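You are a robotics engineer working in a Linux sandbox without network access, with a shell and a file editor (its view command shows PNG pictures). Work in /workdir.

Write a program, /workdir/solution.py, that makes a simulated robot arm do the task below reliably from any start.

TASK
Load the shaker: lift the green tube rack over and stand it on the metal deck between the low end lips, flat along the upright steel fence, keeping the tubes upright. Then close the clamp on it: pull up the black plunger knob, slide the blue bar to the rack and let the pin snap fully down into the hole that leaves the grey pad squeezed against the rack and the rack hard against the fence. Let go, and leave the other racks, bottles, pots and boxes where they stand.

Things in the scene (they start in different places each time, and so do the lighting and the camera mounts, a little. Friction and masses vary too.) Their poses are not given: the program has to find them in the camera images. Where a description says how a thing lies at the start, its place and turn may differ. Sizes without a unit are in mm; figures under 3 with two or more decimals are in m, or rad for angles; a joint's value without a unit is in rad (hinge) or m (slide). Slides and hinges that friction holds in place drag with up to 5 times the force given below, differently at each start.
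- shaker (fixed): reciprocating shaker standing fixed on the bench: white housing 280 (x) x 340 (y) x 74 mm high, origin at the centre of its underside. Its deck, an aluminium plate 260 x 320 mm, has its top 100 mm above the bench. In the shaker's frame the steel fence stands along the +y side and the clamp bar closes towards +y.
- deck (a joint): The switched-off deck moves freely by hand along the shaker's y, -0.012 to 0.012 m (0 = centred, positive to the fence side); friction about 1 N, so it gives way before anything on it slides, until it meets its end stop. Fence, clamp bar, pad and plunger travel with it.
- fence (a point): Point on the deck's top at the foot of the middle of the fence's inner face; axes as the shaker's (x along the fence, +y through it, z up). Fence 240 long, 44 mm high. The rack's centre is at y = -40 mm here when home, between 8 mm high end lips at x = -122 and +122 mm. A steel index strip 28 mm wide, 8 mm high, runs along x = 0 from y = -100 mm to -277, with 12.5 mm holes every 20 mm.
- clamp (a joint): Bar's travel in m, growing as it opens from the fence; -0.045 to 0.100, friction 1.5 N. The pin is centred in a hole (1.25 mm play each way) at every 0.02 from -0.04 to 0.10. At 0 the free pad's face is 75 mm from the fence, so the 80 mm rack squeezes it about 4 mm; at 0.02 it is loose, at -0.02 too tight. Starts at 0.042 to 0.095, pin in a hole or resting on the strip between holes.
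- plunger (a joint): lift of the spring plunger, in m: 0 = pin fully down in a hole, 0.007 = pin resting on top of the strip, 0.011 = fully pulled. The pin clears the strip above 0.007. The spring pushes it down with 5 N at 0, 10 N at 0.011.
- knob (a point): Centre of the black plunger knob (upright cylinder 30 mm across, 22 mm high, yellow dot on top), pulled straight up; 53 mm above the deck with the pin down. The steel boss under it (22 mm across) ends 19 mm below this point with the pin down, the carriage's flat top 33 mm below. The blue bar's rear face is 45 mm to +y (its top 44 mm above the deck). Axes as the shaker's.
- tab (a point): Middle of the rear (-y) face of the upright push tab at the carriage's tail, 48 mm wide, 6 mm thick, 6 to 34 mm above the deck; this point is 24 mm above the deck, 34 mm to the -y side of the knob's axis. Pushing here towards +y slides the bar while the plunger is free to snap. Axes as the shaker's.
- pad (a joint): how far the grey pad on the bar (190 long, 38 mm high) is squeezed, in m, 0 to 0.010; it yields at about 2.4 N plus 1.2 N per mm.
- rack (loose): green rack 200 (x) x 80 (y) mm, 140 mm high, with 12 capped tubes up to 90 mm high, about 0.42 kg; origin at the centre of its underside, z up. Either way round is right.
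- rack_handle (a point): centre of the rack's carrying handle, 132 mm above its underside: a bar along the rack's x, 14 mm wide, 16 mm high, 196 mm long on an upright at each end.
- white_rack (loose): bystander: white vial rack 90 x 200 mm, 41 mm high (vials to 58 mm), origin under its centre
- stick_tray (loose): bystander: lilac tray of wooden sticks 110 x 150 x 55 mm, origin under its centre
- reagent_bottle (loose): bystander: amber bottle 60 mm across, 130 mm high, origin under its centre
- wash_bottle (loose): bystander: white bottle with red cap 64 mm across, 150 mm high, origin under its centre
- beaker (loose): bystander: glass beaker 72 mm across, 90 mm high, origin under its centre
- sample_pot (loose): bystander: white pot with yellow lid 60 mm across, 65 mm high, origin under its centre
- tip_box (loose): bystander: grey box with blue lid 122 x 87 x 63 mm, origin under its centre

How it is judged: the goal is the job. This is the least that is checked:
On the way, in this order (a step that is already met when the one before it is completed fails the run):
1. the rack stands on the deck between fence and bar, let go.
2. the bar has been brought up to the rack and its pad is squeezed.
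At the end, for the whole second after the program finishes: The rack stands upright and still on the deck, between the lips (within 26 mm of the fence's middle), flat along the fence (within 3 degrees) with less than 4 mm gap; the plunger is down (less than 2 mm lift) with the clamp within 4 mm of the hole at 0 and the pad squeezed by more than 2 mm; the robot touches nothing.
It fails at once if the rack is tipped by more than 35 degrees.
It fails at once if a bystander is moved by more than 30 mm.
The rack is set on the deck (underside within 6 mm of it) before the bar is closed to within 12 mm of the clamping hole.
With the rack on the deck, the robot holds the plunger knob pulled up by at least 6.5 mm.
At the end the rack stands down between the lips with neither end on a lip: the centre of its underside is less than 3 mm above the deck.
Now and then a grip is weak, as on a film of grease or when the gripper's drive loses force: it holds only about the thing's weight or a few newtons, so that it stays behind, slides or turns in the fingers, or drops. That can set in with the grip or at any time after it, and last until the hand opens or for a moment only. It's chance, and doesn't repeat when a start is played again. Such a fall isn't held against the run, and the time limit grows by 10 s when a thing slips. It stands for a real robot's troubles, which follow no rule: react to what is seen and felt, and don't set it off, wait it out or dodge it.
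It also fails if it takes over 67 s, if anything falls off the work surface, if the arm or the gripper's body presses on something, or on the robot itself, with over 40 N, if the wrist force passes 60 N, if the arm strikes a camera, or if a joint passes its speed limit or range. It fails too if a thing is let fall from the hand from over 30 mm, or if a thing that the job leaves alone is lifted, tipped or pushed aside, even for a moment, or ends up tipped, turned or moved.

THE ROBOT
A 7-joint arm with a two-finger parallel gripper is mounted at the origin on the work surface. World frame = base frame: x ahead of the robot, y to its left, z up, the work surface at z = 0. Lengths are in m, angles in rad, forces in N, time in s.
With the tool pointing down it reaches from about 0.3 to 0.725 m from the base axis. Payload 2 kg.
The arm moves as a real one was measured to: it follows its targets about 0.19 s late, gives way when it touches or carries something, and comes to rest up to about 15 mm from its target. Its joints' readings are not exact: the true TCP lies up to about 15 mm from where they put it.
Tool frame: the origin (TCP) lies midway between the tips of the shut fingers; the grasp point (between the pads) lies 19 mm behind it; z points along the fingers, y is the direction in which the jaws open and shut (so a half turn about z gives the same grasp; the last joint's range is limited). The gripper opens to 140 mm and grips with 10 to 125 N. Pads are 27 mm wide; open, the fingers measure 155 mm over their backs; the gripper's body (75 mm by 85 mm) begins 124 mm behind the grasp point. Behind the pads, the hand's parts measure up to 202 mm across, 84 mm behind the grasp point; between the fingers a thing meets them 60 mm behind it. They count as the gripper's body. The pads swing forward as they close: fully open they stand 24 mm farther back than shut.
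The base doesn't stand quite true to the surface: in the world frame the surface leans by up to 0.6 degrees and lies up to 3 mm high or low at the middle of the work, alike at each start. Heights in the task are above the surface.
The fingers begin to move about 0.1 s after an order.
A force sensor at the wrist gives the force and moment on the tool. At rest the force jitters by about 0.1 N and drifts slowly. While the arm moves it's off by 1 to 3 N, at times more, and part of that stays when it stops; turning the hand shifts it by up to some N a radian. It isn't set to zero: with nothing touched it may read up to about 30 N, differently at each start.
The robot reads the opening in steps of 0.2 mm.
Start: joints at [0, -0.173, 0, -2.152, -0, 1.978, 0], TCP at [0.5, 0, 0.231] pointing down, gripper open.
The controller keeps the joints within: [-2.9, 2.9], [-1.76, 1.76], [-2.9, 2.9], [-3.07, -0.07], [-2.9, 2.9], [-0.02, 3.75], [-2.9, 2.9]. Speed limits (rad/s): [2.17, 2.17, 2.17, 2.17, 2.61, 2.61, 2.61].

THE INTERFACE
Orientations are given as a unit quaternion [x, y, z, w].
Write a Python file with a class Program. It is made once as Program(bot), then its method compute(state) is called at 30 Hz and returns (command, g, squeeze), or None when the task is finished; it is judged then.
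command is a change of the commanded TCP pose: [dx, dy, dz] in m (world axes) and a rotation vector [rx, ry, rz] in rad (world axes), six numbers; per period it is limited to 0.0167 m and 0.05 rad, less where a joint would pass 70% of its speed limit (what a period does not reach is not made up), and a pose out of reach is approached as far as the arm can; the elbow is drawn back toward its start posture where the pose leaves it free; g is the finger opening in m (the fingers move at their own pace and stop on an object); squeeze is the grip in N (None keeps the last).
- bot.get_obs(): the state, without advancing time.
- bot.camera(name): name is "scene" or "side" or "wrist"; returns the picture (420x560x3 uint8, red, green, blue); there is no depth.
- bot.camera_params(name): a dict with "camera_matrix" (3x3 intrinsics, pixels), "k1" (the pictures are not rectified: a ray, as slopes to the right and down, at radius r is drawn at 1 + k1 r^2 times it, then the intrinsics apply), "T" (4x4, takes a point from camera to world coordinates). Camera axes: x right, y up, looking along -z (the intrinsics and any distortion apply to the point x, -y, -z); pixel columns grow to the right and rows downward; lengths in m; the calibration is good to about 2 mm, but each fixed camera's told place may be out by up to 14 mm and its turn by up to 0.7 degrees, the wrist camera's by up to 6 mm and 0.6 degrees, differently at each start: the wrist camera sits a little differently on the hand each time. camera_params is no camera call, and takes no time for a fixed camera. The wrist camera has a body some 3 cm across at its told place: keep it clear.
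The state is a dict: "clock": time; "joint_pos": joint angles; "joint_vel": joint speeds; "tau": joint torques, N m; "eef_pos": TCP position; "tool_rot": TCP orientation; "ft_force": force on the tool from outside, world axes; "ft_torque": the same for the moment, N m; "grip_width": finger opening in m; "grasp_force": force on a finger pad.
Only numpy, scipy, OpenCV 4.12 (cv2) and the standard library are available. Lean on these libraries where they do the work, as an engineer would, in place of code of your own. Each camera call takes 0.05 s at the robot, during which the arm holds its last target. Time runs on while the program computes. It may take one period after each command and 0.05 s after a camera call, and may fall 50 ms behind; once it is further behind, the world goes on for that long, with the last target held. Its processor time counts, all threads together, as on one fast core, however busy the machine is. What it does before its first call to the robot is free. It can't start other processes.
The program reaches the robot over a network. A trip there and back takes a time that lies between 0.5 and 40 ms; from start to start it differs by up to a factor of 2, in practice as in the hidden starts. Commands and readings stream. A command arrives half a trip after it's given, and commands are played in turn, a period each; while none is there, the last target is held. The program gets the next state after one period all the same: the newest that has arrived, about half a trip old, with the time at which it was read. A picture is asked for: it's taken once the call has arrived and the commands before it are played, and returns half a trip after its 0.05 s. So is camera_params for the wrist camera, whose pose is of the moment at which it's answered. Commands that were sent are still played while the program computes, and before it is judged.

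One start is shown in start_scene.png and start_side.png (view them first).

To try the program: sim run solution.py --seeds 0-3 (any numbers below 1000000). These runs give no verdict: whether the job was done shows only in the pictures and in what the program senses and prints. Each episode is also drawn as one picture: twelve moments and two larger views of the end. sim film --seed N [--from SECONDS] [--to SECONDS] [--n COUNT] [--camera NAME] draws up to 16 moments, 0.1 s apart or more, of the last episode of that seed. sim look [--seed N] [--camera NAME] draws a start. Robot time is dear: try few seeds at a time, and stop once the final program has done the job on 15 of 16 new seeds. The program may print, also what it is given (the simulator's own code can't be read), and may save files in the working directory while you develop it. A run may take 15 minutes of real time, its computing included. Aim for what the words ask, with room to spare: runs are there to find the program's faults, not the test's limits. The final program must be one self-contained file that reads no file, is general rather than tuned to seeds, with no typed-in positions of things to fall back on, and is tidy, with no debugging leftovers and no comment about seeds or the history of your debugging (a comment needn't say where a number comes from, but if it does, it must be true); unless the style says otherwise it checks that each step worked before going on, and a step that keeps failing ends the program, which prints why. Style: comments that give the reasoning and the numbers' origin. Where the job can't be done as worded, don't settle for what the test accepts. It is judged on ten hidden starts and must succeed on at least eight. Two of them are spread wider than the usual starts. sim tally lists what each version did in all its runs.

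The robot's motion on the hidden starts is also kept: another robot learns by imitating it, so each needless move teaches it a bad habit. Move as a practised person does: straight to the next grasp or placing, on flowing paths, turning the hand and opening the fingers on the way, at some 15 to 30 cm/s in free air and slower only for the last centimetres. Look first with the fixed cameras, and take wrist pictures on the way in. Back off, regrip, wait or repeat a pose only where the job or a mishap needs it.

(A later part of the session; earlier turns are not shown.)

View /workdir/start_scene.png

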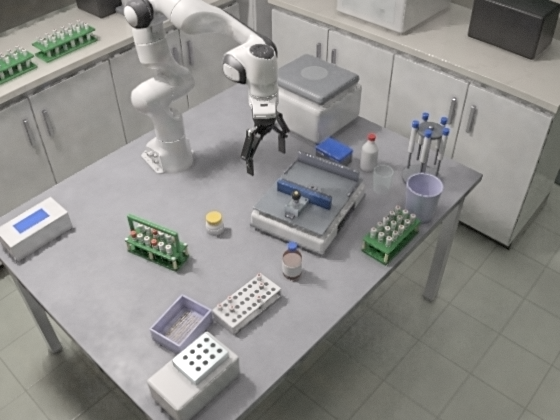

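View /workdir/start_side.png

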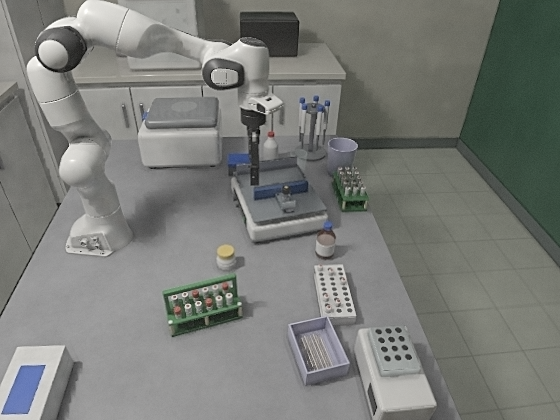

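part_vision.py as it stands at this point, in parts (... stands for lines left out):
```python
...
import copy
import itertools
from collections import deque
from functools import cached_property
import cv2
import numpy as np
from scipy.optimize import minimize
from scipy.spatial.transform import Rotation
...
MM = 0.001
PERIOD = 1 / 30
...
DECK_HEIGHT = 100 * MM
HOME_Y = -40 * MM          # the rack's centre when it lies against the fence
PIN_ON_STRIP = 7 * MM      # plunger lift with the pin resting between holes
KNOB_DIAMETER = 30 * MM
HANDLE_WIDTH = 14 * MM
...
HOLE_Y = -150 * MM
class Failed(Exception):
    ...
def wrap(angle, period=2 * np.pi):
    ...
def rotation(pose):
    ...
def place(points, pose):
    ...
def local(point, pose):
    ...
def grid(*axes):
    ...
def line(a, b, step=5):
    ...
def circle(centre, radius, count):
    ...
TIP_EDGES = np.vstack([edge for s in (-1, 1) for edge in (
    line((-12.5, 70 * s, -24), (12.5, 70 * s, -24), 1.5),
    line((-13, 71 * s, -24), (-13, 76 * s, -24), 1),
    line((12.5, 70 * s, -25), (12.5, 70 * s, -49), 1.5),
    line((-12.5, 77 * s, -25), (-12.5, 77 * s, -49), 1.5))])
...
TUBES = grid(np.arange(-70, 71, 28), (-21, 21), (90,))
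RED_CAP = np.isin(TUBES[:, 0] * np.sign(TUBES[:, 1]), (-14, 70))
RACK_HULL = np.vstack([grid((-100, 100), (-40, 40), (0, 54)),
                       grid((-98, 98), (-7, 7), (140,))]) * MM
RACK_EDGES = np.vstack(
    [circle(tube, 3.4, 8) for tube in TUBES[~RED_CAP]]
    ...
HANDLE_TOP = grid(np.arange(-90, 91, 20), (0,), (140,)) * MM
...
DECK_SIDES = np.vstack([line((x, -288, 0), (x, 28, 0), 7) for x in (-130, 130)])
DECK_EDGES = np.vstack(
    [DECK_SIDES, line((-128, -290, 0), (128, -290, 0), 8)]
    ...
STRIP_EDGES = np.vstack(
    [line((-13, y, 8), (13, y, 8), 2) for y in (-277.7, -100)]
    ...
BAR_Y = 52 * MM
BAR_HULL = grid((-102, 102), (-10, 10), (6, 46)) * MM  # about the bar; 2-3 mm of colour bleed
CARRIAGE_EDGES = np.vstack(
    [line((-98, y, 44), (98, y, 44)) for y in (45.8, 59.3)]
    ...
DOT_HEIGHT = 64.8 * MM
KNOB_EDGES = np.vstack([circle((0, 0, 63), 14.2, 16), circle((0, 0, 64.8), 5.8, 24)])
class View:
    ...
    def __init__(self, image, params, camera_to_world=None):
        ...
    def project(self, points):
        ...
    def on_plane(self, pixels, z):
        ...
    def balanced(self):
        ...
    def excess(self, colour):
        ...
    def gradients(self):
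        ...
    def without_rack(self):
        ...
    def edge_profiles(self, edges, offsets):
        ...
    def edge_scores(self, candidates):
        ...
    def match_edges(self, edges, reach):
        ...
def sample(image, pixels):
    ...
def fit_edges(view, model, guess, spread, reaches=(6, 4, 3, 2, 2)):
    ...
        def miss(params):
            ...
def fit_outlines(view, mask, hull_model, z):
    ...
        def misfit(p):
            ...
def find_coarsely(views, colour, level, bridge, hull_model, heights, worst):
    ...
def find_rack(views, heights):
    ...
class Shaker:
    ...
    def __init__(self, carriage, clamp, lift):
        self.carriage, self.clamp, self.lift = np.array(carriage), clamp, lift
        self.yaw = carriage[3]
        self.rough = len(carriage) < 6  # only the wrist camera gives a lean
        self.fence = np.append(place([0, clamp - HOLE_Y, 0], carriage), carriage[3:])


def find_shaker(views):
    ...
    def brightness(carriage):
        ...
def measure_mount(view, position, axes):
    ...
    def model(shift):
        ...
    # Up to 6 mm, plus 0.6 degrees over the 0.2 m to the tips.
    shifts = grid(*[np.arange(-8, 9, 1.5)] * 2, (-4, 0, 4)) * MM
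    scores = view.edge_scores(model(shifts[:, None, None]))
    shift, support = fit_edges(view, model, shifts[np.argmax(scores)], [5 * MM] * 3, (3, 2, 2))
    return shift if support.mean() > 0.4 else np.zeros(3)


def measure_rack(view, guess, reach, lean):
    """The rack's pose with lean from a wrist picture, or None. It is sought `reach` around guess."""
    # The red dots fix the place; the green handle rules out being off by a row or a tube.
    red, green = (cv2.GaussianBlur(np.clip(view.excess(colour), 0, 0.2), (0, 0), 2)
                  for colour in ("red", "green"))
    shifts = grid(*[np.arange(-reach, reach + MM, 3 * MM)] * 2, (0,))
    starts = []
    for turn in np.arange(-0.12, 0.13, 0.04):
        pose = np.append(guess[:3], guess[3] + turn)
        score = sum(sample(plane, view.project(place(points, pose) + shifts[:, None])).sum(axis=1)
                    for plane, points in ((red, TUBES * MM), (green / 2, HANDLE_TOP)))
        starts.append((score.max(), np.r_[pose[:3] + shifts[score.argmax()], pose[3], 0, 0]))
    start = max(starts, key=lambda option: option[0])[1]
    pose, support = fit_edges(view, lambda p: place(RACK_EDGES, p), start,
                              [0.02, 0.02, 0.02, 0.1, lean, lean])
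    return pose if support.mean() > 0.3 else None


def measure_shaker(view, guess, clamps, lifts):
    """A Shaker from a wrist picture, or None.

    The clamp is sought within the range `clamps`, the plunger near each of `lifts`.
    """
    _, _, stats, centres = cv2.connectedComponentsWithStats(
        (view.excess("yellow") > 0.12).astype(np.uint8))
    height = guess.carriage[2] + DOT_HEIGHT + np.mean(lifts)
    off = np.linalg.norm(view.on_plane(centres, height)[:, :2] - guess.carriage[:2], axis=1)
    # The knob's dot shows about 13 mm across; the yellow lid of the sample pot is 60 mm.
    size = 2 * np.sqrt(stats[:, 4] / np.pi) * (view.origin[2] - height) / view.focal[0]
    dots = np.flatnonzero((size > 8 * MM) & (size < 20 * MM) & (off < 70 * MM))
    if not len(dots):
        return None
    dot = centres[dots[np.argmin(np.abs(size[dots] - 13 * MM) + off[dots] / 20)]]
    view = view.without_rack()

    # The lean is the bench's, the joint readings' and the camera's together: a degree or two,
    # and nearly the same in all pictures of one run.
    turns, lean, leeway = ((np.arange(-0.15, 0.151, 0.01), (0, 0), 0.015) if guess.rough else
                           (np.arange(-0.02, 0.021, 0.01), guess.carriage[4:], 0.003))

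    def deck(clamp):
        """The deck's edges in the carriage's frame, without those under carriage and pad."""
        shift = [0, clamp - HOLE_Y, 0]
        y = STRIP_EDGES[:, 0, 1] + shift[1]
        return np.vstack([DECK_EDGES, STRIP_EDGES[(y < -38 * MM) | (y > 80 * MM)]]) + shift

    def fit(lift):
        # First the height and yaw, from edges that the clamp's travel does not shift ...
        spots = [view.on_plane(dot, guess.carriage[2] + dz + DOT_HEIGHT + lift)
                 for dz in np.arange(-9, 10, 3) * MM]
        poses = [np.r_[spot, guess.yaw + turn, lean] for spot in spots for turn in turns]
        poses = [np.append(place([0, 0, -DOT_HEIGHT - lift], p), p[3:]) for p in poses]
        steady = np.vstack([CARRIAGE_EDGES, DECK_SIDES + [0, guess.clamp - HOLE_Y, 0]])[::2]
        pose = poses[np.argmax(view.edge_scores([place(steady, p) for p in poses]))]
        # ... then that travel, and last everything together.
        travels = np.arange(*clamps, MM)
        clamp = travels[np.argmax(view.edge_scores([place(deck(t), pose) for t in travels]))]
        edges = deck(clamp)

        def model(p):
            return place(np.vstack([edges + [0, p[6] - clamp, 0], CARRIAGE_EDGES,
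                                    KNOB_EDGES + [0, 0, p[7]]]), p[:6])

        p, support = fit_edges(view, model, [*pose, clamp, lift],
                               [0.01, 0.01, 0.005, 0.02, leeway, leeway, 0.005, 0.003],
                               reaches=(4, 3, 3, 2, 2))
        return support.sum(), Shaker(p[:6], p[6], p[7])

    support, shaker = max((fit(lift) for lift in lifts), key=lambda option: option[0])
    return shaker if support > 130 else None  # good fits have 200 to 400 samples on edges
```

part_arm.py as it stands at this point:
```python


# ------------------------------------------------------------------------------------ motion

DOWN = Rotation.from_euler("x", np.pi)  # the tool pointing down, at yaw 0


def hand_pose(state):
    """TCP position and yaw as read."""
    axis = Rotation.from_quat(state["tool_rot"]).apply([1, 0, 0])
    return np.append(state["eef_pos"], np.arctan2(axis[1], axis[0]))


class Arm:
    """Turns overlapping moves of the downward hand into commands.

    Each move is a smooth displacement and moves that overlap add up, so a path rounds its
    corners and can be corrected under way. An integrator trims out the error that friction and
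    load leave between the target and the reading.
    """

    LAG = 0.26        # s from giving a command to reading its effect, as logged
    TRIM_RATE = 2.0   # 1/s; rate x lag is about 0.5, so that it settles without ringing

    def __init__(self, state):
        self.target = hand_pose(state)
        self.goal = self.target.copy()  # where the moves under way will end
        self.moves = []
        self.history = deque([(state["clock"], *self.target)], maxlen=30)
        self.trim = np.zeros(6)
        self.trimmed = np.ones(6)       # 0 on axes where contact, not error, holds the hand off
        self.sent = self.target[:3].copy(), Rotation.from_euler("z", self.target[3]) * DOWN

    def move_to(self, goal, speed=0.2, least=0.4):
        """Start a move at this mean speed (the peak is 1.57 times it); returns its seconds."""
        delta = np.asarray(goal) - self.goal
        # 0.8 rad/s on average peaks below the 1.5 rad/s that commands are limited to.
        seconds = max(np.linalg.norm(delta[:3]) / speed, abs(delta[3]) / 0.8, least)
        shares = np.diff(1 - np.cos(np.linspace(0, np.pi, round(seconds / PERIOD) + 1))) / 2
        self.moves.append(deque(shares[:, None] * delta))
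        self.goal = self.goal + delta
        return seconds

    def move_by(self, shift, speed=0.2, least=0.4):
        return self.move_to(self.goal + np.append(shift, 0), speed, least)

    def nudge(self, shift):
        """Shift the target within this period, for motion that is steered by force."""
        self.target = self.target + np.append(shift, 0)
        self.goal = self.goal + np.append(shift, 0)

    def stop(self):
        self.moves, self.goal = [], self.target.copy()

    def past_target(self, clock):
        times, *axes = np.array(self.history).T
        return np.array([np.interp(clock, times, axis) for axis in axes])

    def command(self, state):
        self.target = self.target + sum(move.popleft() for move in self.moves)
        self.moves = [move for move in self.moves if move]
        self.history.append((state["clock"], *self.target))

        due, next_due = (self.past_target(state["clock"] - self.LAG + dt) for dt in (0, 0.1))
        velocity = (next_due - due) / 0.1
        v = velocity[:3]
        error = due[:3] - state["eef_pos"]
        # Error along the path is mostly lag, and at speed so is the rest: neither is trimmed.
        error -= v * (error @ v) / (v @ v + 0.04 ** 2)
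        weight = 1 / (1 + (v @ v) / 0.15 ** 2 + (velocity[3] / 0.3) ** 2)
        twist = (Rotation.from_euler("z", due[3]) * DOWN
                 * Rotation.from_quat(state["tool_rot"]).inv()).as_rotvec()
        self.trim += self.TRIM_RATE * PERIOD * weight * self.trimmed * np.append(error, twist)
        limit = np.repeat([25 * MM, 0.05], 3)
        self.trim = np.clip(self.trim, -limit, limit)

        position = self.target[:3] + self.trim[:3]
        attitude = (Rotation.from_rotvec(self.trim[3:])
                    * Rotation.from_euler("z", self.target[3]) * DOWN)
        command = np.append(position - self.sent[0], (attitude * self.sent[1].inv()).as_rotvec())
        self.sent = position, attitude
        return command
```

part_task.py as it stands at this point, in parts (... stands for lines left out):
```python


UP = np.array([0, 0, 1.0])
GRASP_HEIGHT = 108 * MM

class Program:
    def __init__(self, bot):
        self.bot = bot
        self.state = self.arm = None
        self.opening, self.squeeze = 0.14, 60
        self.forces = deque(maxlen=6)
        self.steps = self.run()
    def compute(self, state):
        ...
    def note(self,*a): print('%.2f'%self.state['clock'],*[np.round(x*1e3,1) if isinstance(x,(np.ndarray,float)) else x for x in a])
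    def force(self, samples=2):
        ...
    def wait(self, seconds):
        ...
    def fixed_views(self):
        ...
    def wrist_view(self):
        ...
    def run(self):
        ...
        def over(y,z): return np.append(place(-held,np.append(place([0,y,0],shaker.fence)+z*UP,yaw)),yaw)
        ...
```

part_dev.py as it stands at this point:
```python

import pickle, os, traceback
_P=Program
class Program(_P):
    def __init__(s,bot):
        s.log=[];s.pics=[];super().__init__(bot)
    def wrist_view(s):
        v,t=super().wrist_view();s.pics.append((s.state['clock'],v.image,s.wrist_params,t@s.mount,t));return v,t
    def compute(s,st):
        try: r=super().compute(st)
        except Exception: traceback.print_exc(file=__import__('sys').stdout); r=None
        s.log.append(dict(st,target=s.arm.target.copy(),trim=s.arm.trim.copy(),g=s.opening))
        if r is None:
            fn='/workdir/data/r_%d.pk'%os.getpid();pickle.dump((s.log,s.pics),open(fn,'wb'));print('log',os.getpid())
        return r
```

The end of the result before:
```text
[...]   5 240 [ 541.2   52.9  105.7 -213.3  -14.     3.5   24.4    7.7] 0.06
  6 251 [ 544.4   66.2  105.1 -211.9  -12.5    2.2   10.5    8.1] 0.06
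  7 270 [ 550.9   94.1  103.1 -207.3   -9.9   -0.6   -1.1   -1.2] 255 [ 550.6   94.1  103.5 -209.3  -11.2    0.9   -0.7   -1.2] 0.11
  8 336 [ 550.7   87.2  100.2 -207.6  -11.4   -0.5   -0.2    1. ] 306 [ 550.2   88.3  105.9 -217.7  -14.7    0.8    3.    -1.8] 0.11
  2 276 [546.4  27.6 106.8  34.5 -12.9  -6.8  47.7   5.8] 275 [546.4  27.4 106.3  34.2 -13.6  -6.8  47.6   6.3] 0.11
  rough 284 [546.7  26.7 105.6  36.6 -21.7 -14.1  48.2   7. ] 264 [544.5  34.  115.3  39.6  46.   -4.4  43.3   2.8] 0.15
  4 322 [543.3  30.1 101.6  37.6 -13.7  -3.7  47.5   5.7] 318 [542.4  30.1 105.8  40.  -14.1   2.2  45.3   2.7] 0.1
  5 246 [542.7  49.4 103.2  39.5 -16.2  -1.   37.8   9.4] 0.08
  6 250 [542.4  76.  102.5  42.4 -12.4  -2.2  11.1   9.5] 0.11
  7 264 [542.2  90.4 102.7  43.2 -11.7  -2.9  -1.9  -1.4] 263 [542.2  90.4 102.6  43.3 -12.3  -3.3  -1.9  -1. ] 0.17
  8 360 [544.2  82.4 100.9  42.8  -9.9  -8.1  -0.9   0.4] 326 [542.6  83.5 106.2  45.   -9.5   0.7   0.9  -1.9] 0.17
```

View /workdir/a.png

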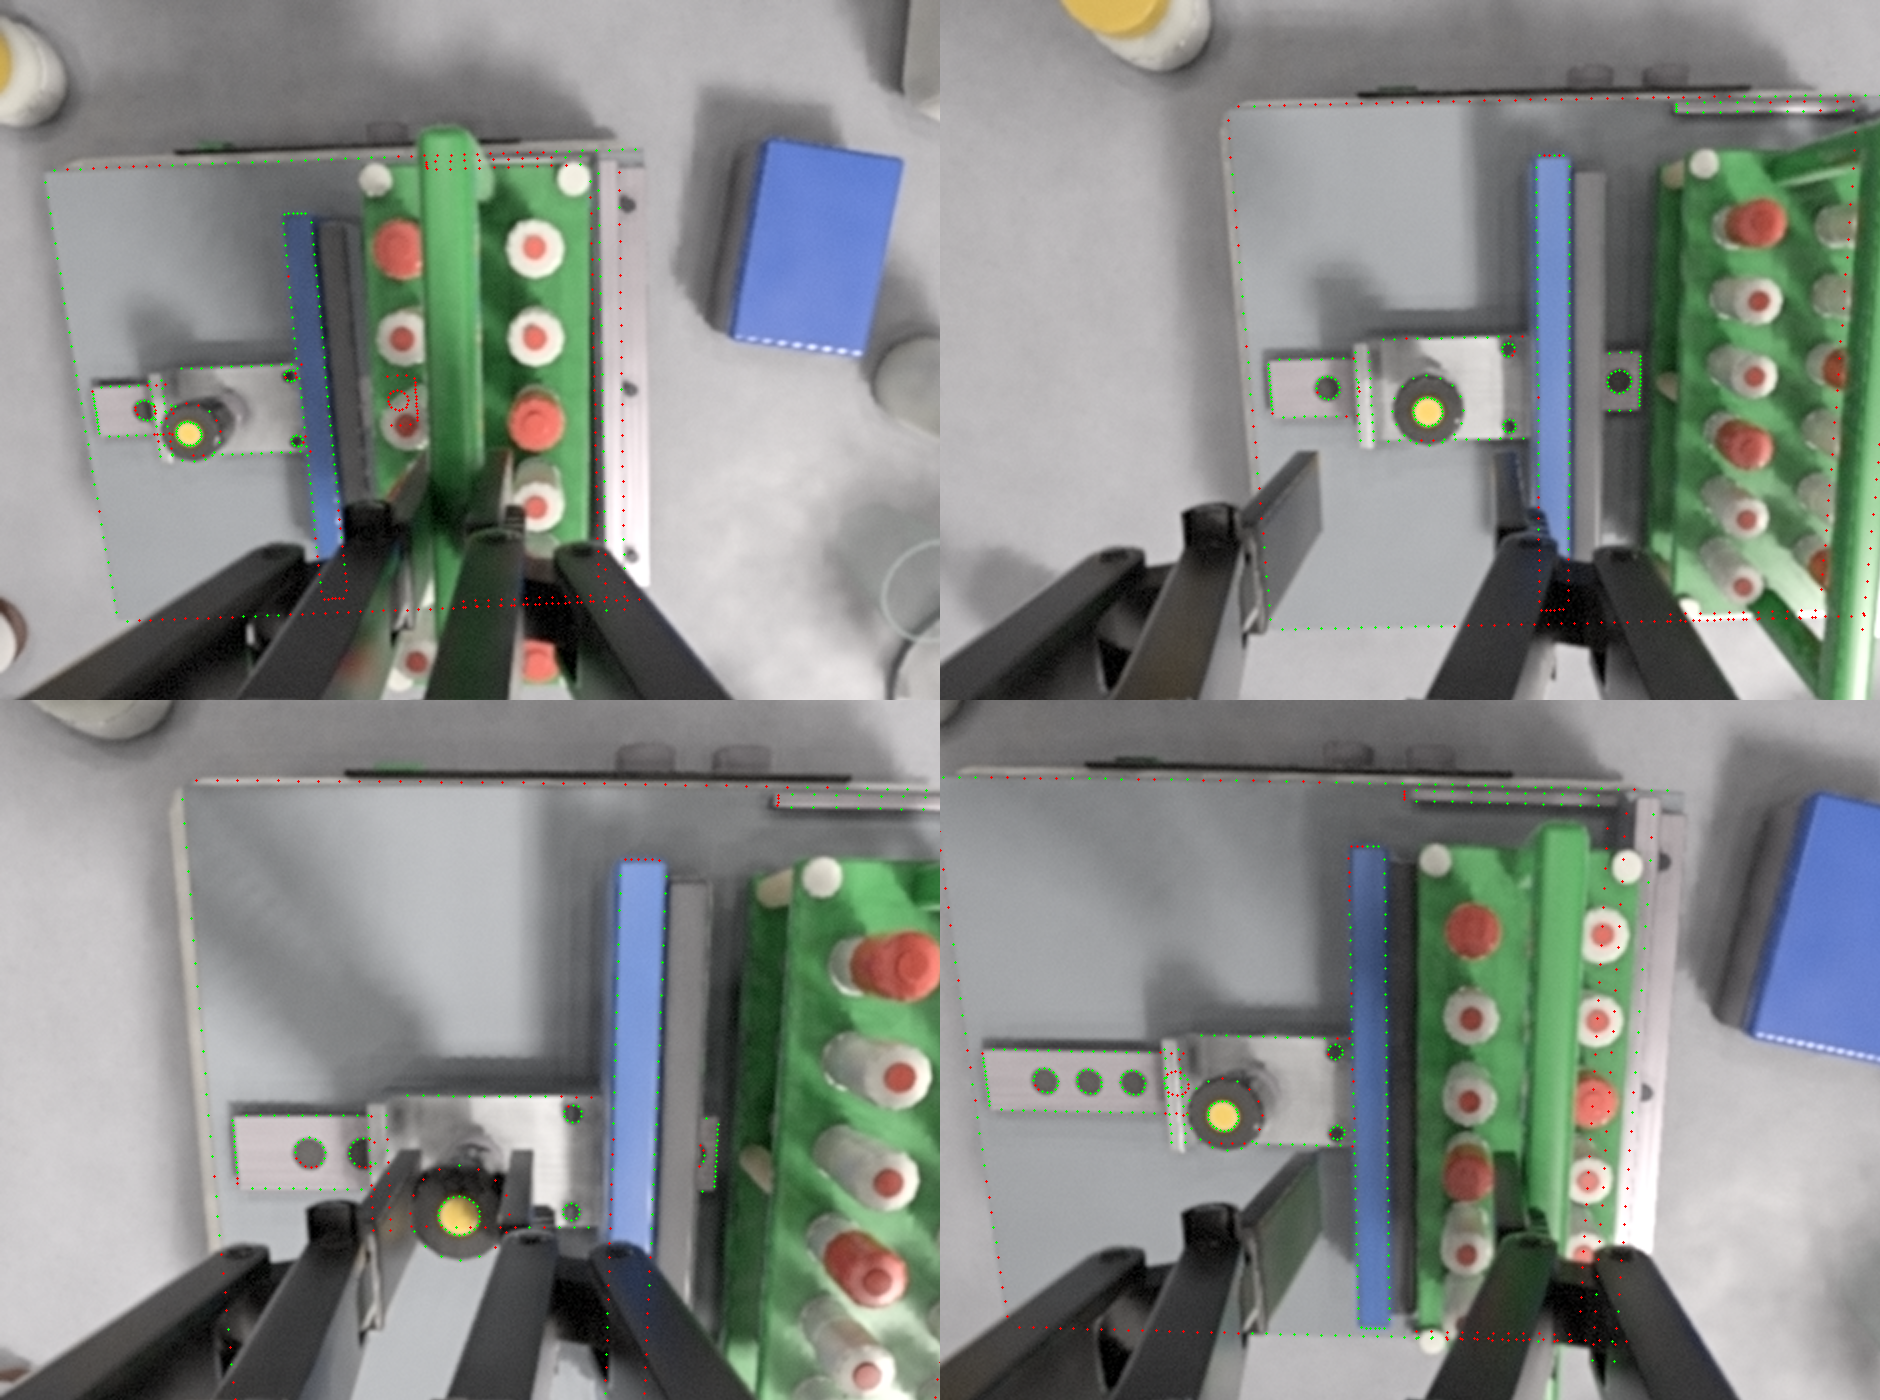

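```bash
cd /workdir; python3 - <<'E'
s=open('part_vision.py').read()
def rep(a,b):
    global s
    assert a in s,a
    s=s.replace(a,b)
rep('''def measure_shaker(view, guess, clamps, lifts):
    """A Shaker from a wrist picture, or None.

    The clamp is sought within the range `clamps`, the plunger near each of `lifts`.
    """''','''def measure_shaker(view, guess, lifts=(0, PIN_ON_STRIP)):
    """A Shaker near `guess` from a wrist picture, or None. The plunger is near one of `lifts`."""''')
a=s.index('    # The lean is the bench');b=s.index('    def deck(clamp)')
s=s[:a]+'''    if guess.rough:
        # The lean is the bench's, the joint readings' and the camera's together: about a degree.
        turns, lean, leeway = np.arange(-0.15, 0.151, 0.01), (0, 0), 0.015
        travels = np.arange(30, 102) * MM
    else:
        # The lean hardly changes within a run. The clamp may be up to 24 mm more open than
        # thought, because the deck can have moved in place of the bar.
        turns, lean, leeway = np.arange(-0.02, 0.021, 0.01), guess.carriage[4:], 0.003
        travels = guess.clamp + np.arange(-12, 32) * MM

'''+s[b:]
rep('''        travels = np.arange(*clamps, MM)
''','')
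rep('''        self.fence = np.append(place([0, clamp - HOLE_Y, 0], carriage), carriage[3:])
''','''        self.ahead = rotation(carriage)[:, 1]  # the way the bar closes
        self.fence = np.append(place([0, clamp - HOLE_Y, 0], carriage), carriage[3:])

    def closed_by(self, travel):
        """The same shaker after the bar has slid this far on an unmoved deck."""
        carriage = np.append(self.carriage[:3] + travel * self.ahead, self.carriage[3:])
        return Shaker(carriage, self.clamp - travel, self.lift)

    def holds(self, rack):
        """Whether a rack at this pose stands level on the deck, clear of lips and strip."""
        x, y, z = local(rack, self.fence)
        upright = rotation(rack)[:, 2] @ rotation(self.fence)[:, 2] > np.cos(0.08)
        # An end would meet a lip at x = 22 mm, and a side the strip at y = -60 mm.
        return (abs(x) < 15 * MM and -55 * MM < y < -33 * MM and abs(z) < 12 * MM and upright
                and abs(wrap(rack[3] - self.yaw, np.pi)) < 0.05)
''')
a=s.index('def measure_rack');b=s.index('def measure_shaker')
s=s[:a]+'''def measure_rack(view, guess, reach, rises=(0,), leeway=0.02):
    """The rack's pose with lean from a wrist picture, or None.

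    It is sought within `reach` around `guess`, at each of the `rises` above it, and is
    expected to lean by about `leeway` at most.
    """
    # The red dots fix the place; the green handle rules out being off by a row or a tube.
    red, green = (cv2.GaussianBlur(np.clip(view.excess(colour), 0, 0.2), (0, 0), 2)
                  for colour in ("red", "green"))
    across = np.arange(-reach, reach + MM, 3 * MM)
    shifts = grid(across, across, rises)
    starts = []
    for turn in np.arange(-0.12, 0.13, 0.04):
        pose = np.append(guess[:3], guess[3] + turn)
        score = sum(sample(plane, view.project(place(points, pose) + shifts[:, None])).sum(axis=1)
                    for plane, points in ((red, TUBES * MM), (green / 2, HANDLE_TOP)))
        starts.append((score.max(), np.r_[pose[:3] + shifts[score.argmax()], pose[3], 0, 0]))
    start = max(starts, key=lambda option: option[0])[1]
    pose, support = fit_edges(view, lambda p: place(RACK_EDGES, p), start,
                              [0.02, 0.02, 0.02, 0.1, leeway, leeway])
    return pose if support.mean() > 0.35 else None


'''+s[b:]
open('part_vision.py','w').write(s)
s=open('part_arm.py').read()
rep('''    def stop(self):
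        self.moves, self.goal = [], self.target.copy()
''','''    def stop(self):
        self.moves, self.goal = [], self.target.copy()

    def expect_load(self, newtons):
        """Allow for the sag under a change of load, without a jump in the command."""
        self.trim[2] += newtons / STIFFNESS
        self.nudge(-UP * newtons / STIFFNESS)
''')
rep('''DOWN = Rotation.from_euler("x", np.pi)  # the tool pointing down, at yaw 0
''','''UP = np.array([0, 0, 1.0])
DOWN = Rotation.from_euler("x", np.pi)  # the tool pointing down, at yaw 0
STIFFNESS = 450  # N/m between commanded and read position, measured pushing on the knob
''')
rep('''def hand_pose(state):
    """TCP position and yaw as read."""
    axis = Rotation.from_quat(state["tool_rot"]).apply([1, 0, 0])
    return np.append(state["eef_pos"], np.arctan2(axis[1], axis[0]))
''','''def tool_frame(state):
    """The tool's 4x4 transform as read."""
    frame = np.eye(4)
    frame[:3, :3] = Rotation.from_quat(state["tool_rot"]).as_matrix()
    frame[:3, 3] = state["eef_pos"]
    return frame


def hand_pose(frame):
    """TCP position and yaw of a tool frame."""
    return np.append(frame[:3, 3], np.arctan2(frame[1, 0], frame[0, 0]))
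''')
rep('self.target = hand_pose(state)','self.target = hand_pose(tool_frame(state))')
open('part_arm.py','w').write(s)
E
cat > part_task.py <<'E'


# ------------------------------------------------------------------------------------- task

ATTEMPTS = 4
SQUEEZE = 60  # N: over ten times the rack's weight, and ample for the plunger's 10 N spring

# The rack. Heights are the fingertips' above its underside.
RACK_WEIGHT = 4.1          # N
GRASP_HEIGHT = 108 * MM    # the handle (124 to 140) well up the pads, the tips 18 above the tubes
HOVER_HEIGHT = 200 * MM    # above the bottles (150) and the knob (171) on the way there
CARRY_CLEARANCE = 105 * MM  # over the deck: clears the knob (71) even if the rack slides 30 down
# Halfway between the fence and the end of the index strip, which leave 10 mm either way.
ENTRY_Y = -50 * MM

# The knob. Heights are the fingertips' above the deck.
KNOB_OPENING = 52 * MM     # 11 mm of room on each side of the knob, 12 mm from the bar
KNOB_GRASP_HEIGHT = 43 * MM  # the knob spans 42 to 64 with the pin down; the tab ends at 34
KNOB_PULL = 14             # N: the spring's 10 N, and the rest keeps the plunger at its stop
# Well past the hole at 20 mm, and early enough for the pin to land before the hole at 0.
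LOWER_PIN_AT = 13 * MM
# The bar's friction (up to 7.5 N), the pad at the hole (7.2 N) and the pin's drag need 18 N.
PUSH_LIMIT = 24


class Program:
    """The job as a generator that yields once per control period."""

    def __init__(self, bot):
        self.bot = bot
        self.state = self.arm = None
        self.forces = deque(maxlen=12)
        self.opening = 0.14
        self.gripped = None  # (name, width) of what is in the fingers
        self.wrist_params = self.mount = None
        self.rack = self.shaker = None
        self.steps = self.run()

    def compute(self, state):
        self.state = state
        self.forces.append(state["ft_force"])
        self.arm = self.arm or Arm(state)
        try:
            next(self.steps)
        except StopIteration:
            return None
        except Failed as why:
            print(f"Giving up: {why}.")
            return None
        return self.arm.command(self.state), self.opening, SQUEEZE

    def run(self):
        self.survey()
        yield from self.keep_trying(self.load_rack)
        yield from self.keep_trying(self.close_clamp)
        print("The rack is on the deck and the clamp is locked on it.")

    def keep_trying(self, step):
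        for attempt in range(1, ATTEMPTS + 1):
            try:
                return (yield from step())
            except Failed as why:
                print(f"Attempt {attempt} at {step.__name__}: {why}.")
                yield from self.back_off()
        raise Failed(f"{step.__name__} failed {ATTEMPTS} times")

    # ---- sensing

    @property
    def hand(self):
        return hand_pose(tool_frame(self.state))

    def force(self, samples=3):
        """The wrist force, averaged. It has no true zero, so only its changes are used."""
        return np.mean(list(self.forces)[-samples:], axis=0)

    def fixed_views(self):
        return [View(self.bot.camera(name), self.bot.camera_params(name))
                for name in ("scene", "side")]

    def wrist_view(self):
        """A wrist picture, and the tool frame at the instant it was taken.

        That instant lies 0.05 s before the first state after the call, so the frame is
        interpolated between the states around the call and the arm need not stand still.
        """
        before = self.bot.get_obs()
        image = self.bot.camera("wrist")
        self.state = after = self.bot.get_obs()
        share = 1 - 0.05 / max(after["clock"] - before["clock"], 0.05)
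        first, last = tool_frame(before), tool_frame(after)
        tool = first + share * (last - first)
        tool[:3, :3] = Rotation.from_matrix(tool[:3, :3]).as_matrix()
        return View(image, self.wrist_params, tool @ self.mount), tool

    def survey(self):
        """Find the rack and the shaker, and calibrate the wrist camera on the open fingers."""
        views = self.fixed_views()
        self.rack, self.shaker = find_rack(views, heights=[0]), find_shaker(views)
        self.wrist_params = self.bot.camera_params("wrist")
        self.mount = np.linalg.inv(tool_frame(self.bot.get_obs())) @ self.wrist_params["T"]
        view, tool = self.wrist_view()
        self.mount[:3, 3] -= measure_mount(view, tool[:3, 3], tool[:3, :3])
        # If the knob is hidden from here, the rough pose serves until the next picture.
        view = View(view.image, self.wrist_params, tool @ self.mount)
        self.shaker = measure_shaker(view, self.shaker) or self.shaker

    def look_at_shaker(self, view, guess):
        shaker = measure_shaker(view, guess)
        if shaker is None:
            raise Failed("the wrist camera does not show the clamp")
        self.shaker = shaker
        return shaker

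    # ---- small actions

    def wait(self, seconds=PERIOD):
        """Let the planned moves go on, watching that the fingers do not fall shut."""
        for _ in range(round(seconds / PERIOD)):
            yield
            if self.gripped and self.state["grip_width"] < 0.55 * self.gripped[1]:
                name = self.gripped[0]
                self.drop_load()
                raise Failed(f"the {name} slipped out of the fingers")

    def wait_until(self, condition, seconds, complaint):
        for _ in range(round(seconds / PERIOD)):
            if condition():
                return
            yield from self.wait()
        raise Failed(complaint)

    def hand_yaw(self, yaw, position, *near):
        """Of the equal grasps a half turn apart, the one with the least turning to and from."""
        bearing = np.arctan2(position[1], position[0])
        # The last joint takes up the difference from the base joint's angle; it ends at 2.9.
        options = [a for a in wrap(yaw, np.pi) + np.pi * np.arange(-1, 2) if abs(a - bearing) < 2.5]
        return min(options, key=lambda a: sum(abs(a - b) for b in (self.arm.goal[3], *near)))

    def line_up(self, goal):
        """Correct the sideways error, and let a large one shrink before going on down."""
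        error = np.linalg.norm(goal[:2] - self.arm.goal[:2]) + 0.1 * abs(goal[3] - self.arm.goal[3])
        seconds = self.arm.move_to(np.r_[goal[:2], self.arm.goal[2], goal[3]], speed=0.1)
        yield from self.wait(seconds * np.clip(error / (50 * MM) - 0.3, 0, 1))

    def grip(self, name, width, goal):
        """Descend to `goal` and close on a thing of this width; returns the force before."""
        yield from self.line_up(goal)
        self.opening = min(self.opening, width + 40 * MM)
        seconds = self.arm.move_to(goal, speed=0.12, least=0.6)
        yield from self.wait(seconds)
        # The fingers take 0.2 s to arrive, in which the hand covers the last millimetres.
        yield from self.wait_until(lambda: np.linalg.norm((self.hand - goal)[:3]) < 7 * MM, 1.5,
                                   f"the hand did not get down to the {name}")
        self.opening = 0
        yield from self.wait(0.1)
        free = self.force(4)
        yield from self.wait_until(lambda: self.state["grasp_force"] > SQUEEZE / 2, 0.7,
                                   f"the fingers got no firm hold of the {name}")
        # The pads' give makes a gripped thing read 2 to 4 mm narrower than it is.
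        if not 0.55 * width < self.state["grip_width"] < width + 6 * MM:
            raise Failed(f"the fingers closed on something other than the {name}")
        self.gripped = name, width
        self.arm.trimmed[:] = 0
        return free

    def drop_load(self):
        if self.gripped and self.gripped[0] == "rack":
            self.arm.expect_load(-RACK_WEIGHT)
        self.gripped = None

    def let_go(self, unwind):
        """Take the strain off the soft arm for `unwind` s, lest it spring, and open the hand."""
        self.drop_load()
        self.arm.stop()
        self.arm.move_to(self.hand, least=0.25)
        yield from self.wait(unwind)
        self.opening = max(self.opening, KNOB_OPENING)
        yield from self.wait_until(lambda: self.state["grip_width"] > KNOB_DIAMETER + 5 * MM, 1,
                                   "the fingers do not open")

    def back_off(self):
        """After a mishap: keep the rack if it is still held, else let go, and rise."""
        carry_height = self.shaker.fence[2] + CARRY_CLEARANCE + GRASP_HEIGHT
        self.arm.stop()
        if self.gripped and self.gripped[0] == "rack":
            height = carry_height
        else:
            yield from self.let_go(unwind=0.4)
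            height = min(self.hand[2] + 60 * MM, carry_height)
        seconds = self.arm.move_to(np.r_[self.arm.goal[:2], height, self.arm.goal[3]])
        for _ in range(round((seconds + Arm.LAG) / PERIOD)):
            yield
        self.arm.trimmed[:] = 1

    # ---- the rack

    def load_rack(self):
        if not self.gripped:
            rack = yield from self.go_to_rack()
            if self.shaker.holds(rack):  # it slipped at the last moment and landed in place
                return
            yield from self.lift_rack(rack)
        hand_over = yield from self.carry_rack()
        yield from self.set_rack_down(hand_over)

    def go_to_rack(self):
        """Fly in over the rack and return its pose, measured on the way down."""
        arm, rough, self.rack = self.arm, self.rack, None
        rises, leeway = (0,), 0.02
        if rough is None:
            # After a slip it may stand on the bench, on the deck, or askew on the clamp.
            rough = find_rack(self.fixed_views(), heights=np.array([0, 50, 100, 130]) * MM)
            rises, leeway = np.arange(-20, 21, 10) * MM, 0.1
        hover = np.append(rough[:3] + UP * HOVER_HEIGHT,
                          self.hand_yaw(rough[3], rough, wrap(self.shaker.yaw, np.pi)))
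        if hover[2] > arm.goal[2]:
            yield from self.wait(0.6 * arm.move_by(UP * (hover[2] - arm.goal[2])))
        self.opening = 70 * MM  # room for the fixed cameras' error, and a view of all the tubes
        yield from self.wait(arm.move_to(hover) - 0.45)
        arm.move_by(-UP * 45 * MM, least=0.9)  # to 15 mm above the handle
        yield from self.wait(0.45)
        view, _ = self.wrist_view()
        rack = measure_rack(view, np.append(rough[:3], hover[3]), 48 * MM, rises, leeway)
        if rack is None:
            raise Failed("the wrist camera does not show the rack")
        return rack

    def lift_rack(self, rack):
        handle = place([0, 0, 132 * MM], rack)
        yield from self.grip("rack", HANDLE_WIDTH,
                             np.append(handle - UP * (132 * MM - GRASP_HEIGHT), rack[3]))
        self.arm.expect_load(RACK_WEIGHT)
        height = self.shaker.fence[2] + CARRY_CLEARANCE + GRASP_HEIGHT
        seconds = self.arm.move_by(UP * (height - self.arm.goal[2]), speed=0.19, least=0.7)
        # Straight up at first: by the time it has drifted 10 mm it is above the bottles.
        yield from self.wait(0.55 * seconds)
        self.arm.trimmed[:] = 1

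    def carry_rack(self):
        """Carry the rack over its bay, where one picture shows both it and the shaker.

        Returns a function that gives the hand's pose for the rack at (y, z) in the fence's frame.
        """
        arm, fence = self.arm, self.shaker.fence
        above = place([0, ENTRY_Y, 0], fence) + UP * (CARRY_CLEARANCE + GRASP_HEIGHT)
        seconds = arm.move_to(np.append(above, self.hand_yaw(fence[3], above)), speed=0.19)
        yield from self.wait(seconds - 0.45)
        arm.move_by(-UP * 35 * MM, least=0.9)  # the underside stays 26 mm above fence and bar
        yield from self.wait(0.4)

        view, tool = self.wrist_view()
        hand = hand_pose(tool)
        # A weak grip may have let it slide down the pads or swing.
        rack = measure_rack(view, np.append(hand[:3] - UP * GRASP_HEIGHT, hand[3]), 15 * MM,
                            rises=np.arange(-32, 5, 4) * MM, leeway=0.1)
        if rack is None:
            raise Failed("the wrist camera does not show the rack in the hand")
        yield from self.wait()
        fence = self.look_at_shaker(view, self.shaker).fence
        in_hand = DOWN.apply((rack[:3] - hand[:3]) @ tool[:3, :3])
        yaw = hand[3] + wrap(fence[3] - rack[3], np.pi)

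        def hand_over(y, z):
            underside = place([0, y, 0], fence) + UP * z
            return np.append(place(-in_hand, np.append(underside, yaw)), yaw)

        return hand_over

    def set_rack_down(self, hand_over):
        arm = self.arm
        yield from self.line_up(hand_over(ENTRY_Y, 0))
        seconds = arm.move_to(hand_over(ENTRY_Y, 10 * MM), least=0.8)
        yield from self.wait(0.5 * seconds)
        # Now below the fence's top: ease over to it. A touch only shifts the free deck.
        arm.move_to(hand_over(HOME_Y - MM, 10 * MM), least=0.5)
        yield from self.wait(0.25 * seconds)

        # On down at 30 mm/s until the deck bears most of the weight.
        hanging = self.force(12)[2]
        arm.trimmed[1:3] = 0
        for _ in range(round(1.8 / PERIOD)):
            arm.nudge(-UP * 0.03 * PERIOD)
            yield from self.wait()
            if not arm.moves and self.force()[2] - hanging > 0.75 * RACK_WEIGHT:
                break
        view, tool = self.wrist_view()
        home = np.append(place([0, HOME_Y, 0], self.shaker.fence), hand_pose(tool)[3])
        rack = measure_rack(view, home, 15 * MM, rises=np.arange(-8, 17, 4) * MM, leeway=0.05)
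        if rack is None or not self.shaker.holds(rack):
            raise Failed("the rack did not come down flat between the lips")
        yield from self.let_go(unwind=0)

        # The tips must rise 32 mm to clear the handle before they travel sideways.
        arm.move_by(UP * 55 * MM, least=0.5)
        yield from self.wait(0.35)
        arm.trimmed[:] = 1

    # ---- the clamp

    def close_clamp(self):
        shaker = yield from self.go_to_knob()
        if self.is_locked(shaker):  # the pin found its hole as the knob slipped
            return
        lift = PIN_ON_STRIP if shaker.lift > PIN_ON_STRIP / 2 else 0
        grasp = np.append(place([0, 0, KNOB_GRASP_HEIGHT + lift], shaker.carriage), self.arm.goal[3])
        free = yield from self.grip("knob", KNOB_DIAMETER, grasp)
        yield from self.pull_knob(free)
        yield from self.slide_bar(free)
        yield from self.seat_pin(free)
        yield from self.let_go(unwind=0.3)

        seconds = self.arm.move_by(UP * 70 * MM, least=0.6)
        yield from self.wait(seconds + Arm.LAG)
        self.arm.trimmed[:] = 1
        shaker = self.look_at_shaker(self.wrist_view()[0], self.shaker)
        if not self.is_locked(shaker):
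            raise Failed(f"the clamp stands at {shaker.clamp / MM:.0f} mm "
                         f"with the plunger {shaker.lift / MM:.0f} mm up")

    @staticmethod
    def is_locked(shaker):
        return abs(shaker.clamp) < 4 * MM and shaker.lift < PIN_ON_STRIP / 2

    def go_to_knob(self):
        """Arc over the tubes to the knob, and return the shaker as measured on the way down.

        The jaws stay along the slide, as for the rack: no turn is needed, and a pad pushes the
        knob squarely.
        """
        arm, carriage = self.arm, self.shaker.carriage
        yaw = self.hand_yaw(carriage[3], carriage)
        self.opening = KNOB_OPENING
        seconds = arm.move_to(np.r_[carriage[:2], arm.goal[2], yaw], speed=0.18)
        yield from self.wait(0.55 * seconds)  # by then the fingers are past the tubes
        arm.move_to(np.append(carriage[:3] + UP * 90 * MM, yaw), least=0.8)
        yield from self.wait(0.45 * seconds + 0.1)
        return self.look_at_shaker(self.wrist_view()[0], self.shaker)

    def hold_knob(self, free, pull, speed):
        """One period of moving the bar on at `speed` while pulling up with `pull` newtons.

        Returns the pull and the push as felt. The arm is soft enough to set a force by moving
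        its target; 2 per second is as fast as its lag allows.
        """
        load = free - self.force()
        if not self.arm.moves:
            self.arm.nudge(UP * np.clip(pull - load[2], -8, 8) / STIFFNESS * 2 * PERIOD)
        self.arm.nudge(self.shaker.ahead * speed * PERIOD)
        yield from self.wait()
        return load[2], load @ self.shaker.ahead

    def follow_bar(self):
        """Update the clamp's estimate from how far the hand on the knob has travelled."""
        travel = (self.hand[:3] - self.shaker.carriage[:3]) @ self.shaker.ahead
        self.shaker = self.shaker.closed_by(travel)

    def pull_knob(self, free):
        self.arm.move_by(UP * KNOB_PULL / STIFFNESS, least=0.35)
        for _ in range(round(2.5 / PERIOD)):
            pull, _ = yield from self.hold_knob(free, KNOB_PULL, 0)
            if pull > 10.5:  # the spring gives 8.2 N where the pin clears the strip
                return
        raise Failed("the knob did not come up")

    def slide_bar(self, free):
        """Slide the bar, pin raised, to between the last two holes."""
        if self.shaker.clamp < 2 * MM:  # only after an attempt that went past the hole
            seconds = self.arm.move_by(-self.shaker.ahead * 25 * MM)
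            yield from self.wait(seconds + Arm.LAG)
        speed, measured = 0, False
        for _ in range(round(6 / PERIOD)):
            self.follow_bar()
            # The deck may have slid in place of the bar. By now it has had the travel to reach
            # its stop, if it slides at all, so one picture settles the distance left.
            if not measured and self.shaker.clamp < 20 * MM:
                measured = True
                seen = measure_shaker(self.wrist_view()[0], self.shaker, lifts=(10 * MM,))
                self.shaker = seen or self.shaker
                self.follow_bar()
            left = self.shaker.clamp - LOWER_PIN_AT
            if left < 0:
                return
            # Up to 80 mm/s, easing to 25 mm/s with the arm's lag allowed for.
            speed = min(speed + 0.3 * PERIOD, np.clip(4 * (left - speed * Arm.LAG), 0.025, 0.08))
            _, push = yield from self.hold_knob(free, KNOB_PULL, speed)
            if push > PUSH_LIMIT:
                break
        raise Failed("the bar stuck on its way to the rack")

    def seat_pin(self, free):
        """Lower the pin onto the strip and push on until the spring snaps it into the hole.

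        With no pull on the knob, the spring's 8 N drags the soft arm down with the pin, so the
        hand can stay on it. Squeezing the pad slows the hand to a quarter of the commanded
        speed, which gives the pin time to drop within its 2.5 mm of play.
        """
        top = self.hand[2]
        self.arm.move_by(-UP * KNOB_PULL / STIFFNESS, least=0.35)
        for tick in range(round(4 / PERIOD)):
            speed = 0.025 if tick * PERIOD < 0.6 else 0.035  # faster once the pin is down
            _, push = yield from self.hold_knob(free, 0, speed)
            self.follow_bar()
            # The hand sinks 4 mm to the strip and 11 mm into a hole. Without the snap, easing
            # off lets the pad push the pin back to the hole; the last picture tells either way.
            if top - self.hand[2] > 8.5 * MM or push > PUSH_LIMIT:
                break
        self.shaker = Shaker(self.shaker.carriage, 0, 0)
E
cat > part_dev.py <<'E'

import pickle, os, traceback, sys
np.set_printoptions(precision=1,suppress=True,linewidth=200)
_P=Program;_ms=measure_shaker;_mr=measure_rack;_fe=fit_edges;_sup=[];_me=[None]
def fit_edges(*a,**k):
    p,s=_fe(*a,**k);_sup.append((int(s.sum()),round(float(s.mean()),2)));return p,s
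def measure_shaker(v,g,*a,**k):
    _sup.clear();s=_ms(v,g,*a,**k)
    print(' %.2f shaker'%_me[0].state['clock'],max(_sup,default=0),None if s is None else '%s d%s q %.1f (guess %.1f) lift %.1f'%(s.carriage*1e3,(s.carriage[:4]-g.carriage[:4])*1e3,s.clamp*1e3,g.clamp*1e3,s.lift*1e3));return s
def measure_rack(v,g,*a,**k):
    _sup.clear();s=_mr(v,g,*a,**k)
    print(' %.2f rack'%_me[0].state['clock'],_sup,None if s is None else '%s d%s'%(s*1e3,(s[:4]-g[:4])*1e3));return s
class Program(_P):
    def __init__(s,bot):
        s.log=[];s.pics=[];super().__init__(bot);_me[0]=s
    def wrist_view(s):
        v,t=super().wrist_view();s.pics.append((s.state['clock'],v.image,s.wrist_params,t@s.mount,t));s.lastview=v;return v,t
    def grip(s,n,w,g):
        r=yield from super().grip(n,w,g);print(' %.2f grip'%s.state['clock'],n,'err',(s.hand-g)*1e3,'w %.1f'%(s.state['grip_width']*1e3));return r
    def seat_pin(s,f):
        a=s.hand;t=s.state['clock'];q=s.shaker.clamp;f0=(f-s.force());yield from super().seat_pin(f)
        print(' %.2f..%.2f seat q0 %.1f travel %.1f drop %.1f push %.1f->%.1f'%(t,s.state['clock'],q*1e3,(s.hand-a)[:3]@s.shaker.ahead*1e3,(a-s.hand)[2]*1e3,f0@s.shaker.ahead,(f-s.force())@s.shaker.ahead))
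    def inject(s,r): return r
    def compute(s,st):
        try: r=s.inject(super().compute(st))
        except Exception: traceback.print_exc(file=sys.stdout); r=None
        s.log.append(dict(st,target=s.arm.target.copy(),trim=s.arm.trim.copy(),g=s.opening))
        if r is None:
            try:
                k=_mr(s.lastview,np.append(place([0,-.04,0],s.shaker.fence),s.shaker.yaw),.021,np.arange(-8,9,4)*MM)
                print(' END rack',None if k is None else (local(k,s.shaker.fence)*1e3,round(np.degrees(k[3]-s.shaker.yaw),1)))
            except Exception: pass
            fn='/workdir/data/r_%d.pk'%os.getpid();pickle.dump((s.log,s.pics),open(fn,'wb'));print('log',os.getpid())
        return r
E
cat > build.sh <<'E'
cat part_vision.py part_arm.py part_task.py > solution.py; cat solution.py part_dev.py > dev.py
E
sh build.sh; sim run dev.py --seeds 0-3
```

```text
seed 0: ran (16.21 s, 0.23 s of it while the program computed)
  peaks (forces smoothed over 0.04 s; joint_speed as a share of its limit): {'wrist_N': 19.56, 'joint_speed': 0.28}
  printed:
     0.29 shaker (316, 0.59) [589.   68.  101.2  37.3 -37.   -3.7] d[ 16.6 -22.8   1.2  48. ] q 55.3 (guess 68.0) lift 7.1
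     1.54 rack [(209, 0.78)] [ 580.5 -205.4    5.2  -79.3  -24.9    5.4] d[ 13.1 -24.4   5.2  39. ]
     2.67 grip rack err [ 1.9  0.3 -1.2  0.6] w 12.1
     5.58 rack [(172, 0.65)] [579.8 215.  194.3  45.5  -7.1 -18.9] d[ 0.7 -0.7 -0.1  3.8]
     5.61 shaker (313, 0.58) [594.7  64.9 105.6  31.9 -35.8  -8.1] d[ 5.7 -3.2  4.4 -5.4] q 55.2 (guess 55.3) lift 7.0
     6.94 rack [(172, 0.64)] [593.  228.9 103.4  28.9 -24.6 -17.4] d[ 3.5 -0.9  3.8  1.6]
     8.67 shaker (315, 0.59) [591.3  68.5 102.   38.1 -32.4  -9.3] d[-3.4  3.7 -3.6  6.2] q 54.3 (guess 55.2) lift 5.2
     9.73 grip knob err [-3.8  1.8  2.4 -0.1] w 26.8
     11.56 shaker (234, 0.44) [590.  105.3 105.6  36.3 -35.8  -7. ] d[ 0.1  1.2  4.8 -1.8] q 22.8 (guess 18.7) lift 8.6
     12.06..13.36 seat q0 12.4 travel 15.7 drop 9.1 push 6.2->15.1
     14.82 shaker (331, 0.59) [590.4 125.  102.3  38.4 -30.5  -7.8] d[ 1.3 -6.3 -2.4  2.1] q 1.4 (guess 0.0) lift -0.5
    The rack is on the deck and the clamp is locked on it.
     END rack None
    log 8584
seed 1: ran (17.71 s, 0.2 s of it while the program computed)
  peaks (forces smoothed over 0.04 s; joint_speed as a share of its limit): {'wrist_N': 15.94, 'joint_speed': 0.63}
  printed:
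     0.29 shaker (331, 0.62) [578.4  73.8 100.4 227.7 -26.9  -2.5] d[-1.7 -3.   0.4 20.4] q 43.8 (guess 68.0) lift 6.9
     2.62 rack [(229, 0.86)] [ 544.4 -307.     2.  1671.1  -15.3    2.3] d[-5.9 -5.6  2.  -2.3]
     3.66 grip rack err [ 1.9 -1.4 -2.7  3.8] w 12.3
     7.03 rack [(142, 0.53)] [536.4 199.8 198.9 276.   -7.2  20.6] d[ 0.1 -0.6  3.4  3.3]
     7.06 shaker (312, 0.58) [584.7  71.5 103.8 220.2 -25.4  -7.5] d[ 6.3 -2.2  3.4 -7.5] q 44.0 (guess 43.8) lift 6.5
     8.32 rack [(149, 0.56)] [558.  221.6 103.4 219.9  -6.7 -23.2] d[ 6.9 -0.2  3.7  4.2]
     9.98 shaker (346, 0.65) [581.   74.4 101.2 225.7 -22.4  -8.4] d[-3.8  2.9 -2.6  5.5] q 43.5 (guess 44.0) lift 6.1
     10.98 grip knob err [-1.8  1.   1.7 -0.8] w 26.8
     12.84 shaker (251, 0.47) [576.1  98.2 102.6 229.2 -19.3  -7.2] d[0.5 0.5 2.  3.4] q 32.6 (guess 19.6) lift 10.0
     13.61..14.88 seat q0 12.3 travel 15.4 drop 9.1 push 5.3->13.4
     16.33 shaker (349, 0.62) [570.2 126.8 101.7 226.8 -16.1  -7.4] d[ 2.2 -6.3 -0.2 -2.4] q 1.0 (guess 0.0) lift -1.5
    The rack is on the deck and the clamp is locked on it.
     END rack None
    log 8586
seed 2: ran (17.71 s, 0.27 s of it while the program computed)
  peaks (forces smoothed over 0.04 s; joint_speed as a share of its limit): {'wrist_N': 16.34, 'joint_speed': 0.28}
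  printed:
     0.34 shaker (370, 0.69) [ 529.2   -2.3  102.8 -208.8  -15.3    3.2] d[ -0.3 -27.1   2.8   4.9] q 76.9 (guess 68.0) lift 6.3
     2.17 rack [(180, 0.67)] [ 534.1 -339.2    3.3 -233.1  -31.6    4.1] d[ -6.5 -27.6   3.3  11.8]
     3.27 grip rack err [ 4.6 -0.5 -1.5  2.3] w 12.1
     6.61 rack [(164, 0.61)] [ 550.3  160.6  202.3 -210.4  -15.4   13. ] d[-4.9 -0.8  3.  -4.6]
     6.64 shaker (268, 0.5) [ 532.2   -4.5  103.7 -216.7  -16.1   -0.6] d[ 3.  -2.2  0.9 -7.8] q 77.6 (guess 76.9) lift 7.1
     8.01 rack [(164, 0.62)] [ 578.1  177.7  103.  -216.4  -20.5  -13.6] d[ 5.6 -0.9  2.2 -4.3]
     9.83 shaker (337, 0.63) [ 529.9   -2.1  101.6 -208.8  -15.9   -3.6] d[-2.3  2.5 -2.2  7.8] q 76.9 (guess 77.6) lift 6.6
     10.87 grip knob err [-3.4  1.6  1.3  0.1] w 26.8
     12.82 shaker (247, 0.46) [ 542.1   56.   105.2 -211.2  -13.7   -3.8] d[ 0.1  1.2  4.5 -2.4] q 20.9 (guess 18.7) lift 9.1
     13.22..14.86 seat q0 12.6 travel 29.9 drop 9.7 push 3.4->11.0
     16.32 shaker (327, 0.59) [ 550.3   89.3  103.3 -209.2  -10.6   -6.7] d[ 0.3 -4.  -1.5  2. ] q 0.9 (guess 0.0) lift -1.3
    The rack is on the deck and the clamp is locked on it.
     END rack (array([  7.9, -40.6,  -1.6]), np.float64(-0.1))
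    log 8588
seed 3: ran (17.12 s, 0.17 s of it while the program computed)
  peaks (forces smoothed over 0.04 s; joint_speed as a share of its limit): {'wrist_N': 17.31, 'joint_speed': 0.29}
  printed:
     0.29 shaker (410, 0.76) [543.4  30.1  98.9  44.1 -11.2  -4.3] d[-2.7  5.  -1.1 24.7] q 47.4 (guess 68.0) lift 7.2
     2.12 rack [(239, 0.9)] [  473.9  -287.2     1.8 -1292.5   -34.3    13.7] d[-10.3  -6.3   1.8  -5.4]
     3.16 grip rack err [ 1.3 -1.3 -2.1 -8. ] w 12.3
     6.26 rack [(147, 0.55)] [530.4 170.2 198.8   3.5  11.8 -24.8] d[0.3 1.  3.4 6.8]
     6.29 shaker (285, 0.53) [546.   27.3 106.5  33.9 -12.   -6.6] d[  2.6  -2.7   7.5 -10.2] q 47.6 (guess 47.4) lift 5.7
     7.69 rack [(159, 0.6)] [540.3 183.7 103.6  43.6  -0.4 -15.2] d[-0.4 -1.1 -0.9  3. ]
     9.35 shaker (309, 0.58) [542.2  30.  107.   42.1 -15.1  -2. ] d[-3.8  2.7  0.5  8.3] q 46.1 (guess 47.6) lift 3.1
     10.38 grip knob err [-2.4  0.7  2.   1.6] w 26.8
     12.28 shaker (245, 0.46) [542.3  56.5 104.1  38.2 -19.3   0.6] d[ 1.2  0.1 -2.5 -4. ] q 31.8 (guess 19.7) lift 8.4
     13.04..14.28 seat q0 12.4 travel 14.3 drop 9.6 push 5.8->14.5
     15.73 shaker (324, 0.58) [542.3  83.7 101.4  39.9 -18.3  -2.6] d[ 1.3 -6.5 -2.   1.8] q 0.6 (guess 0.0) lift -1.0
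    The rack is on the deck and the clamp is locked on it.
     END rack None
    log 8594
seed 0 drawn, picture: /workdir/pics/film_24_0.png
seed 1 drawn, picture: /workdir/pics/film_24_1.png
seed 2 drawn, picture: /workdir/pics/film_24_2.png
seed 3 drawn, picture: /workdir/pics/film_24_3.png
4 run
```

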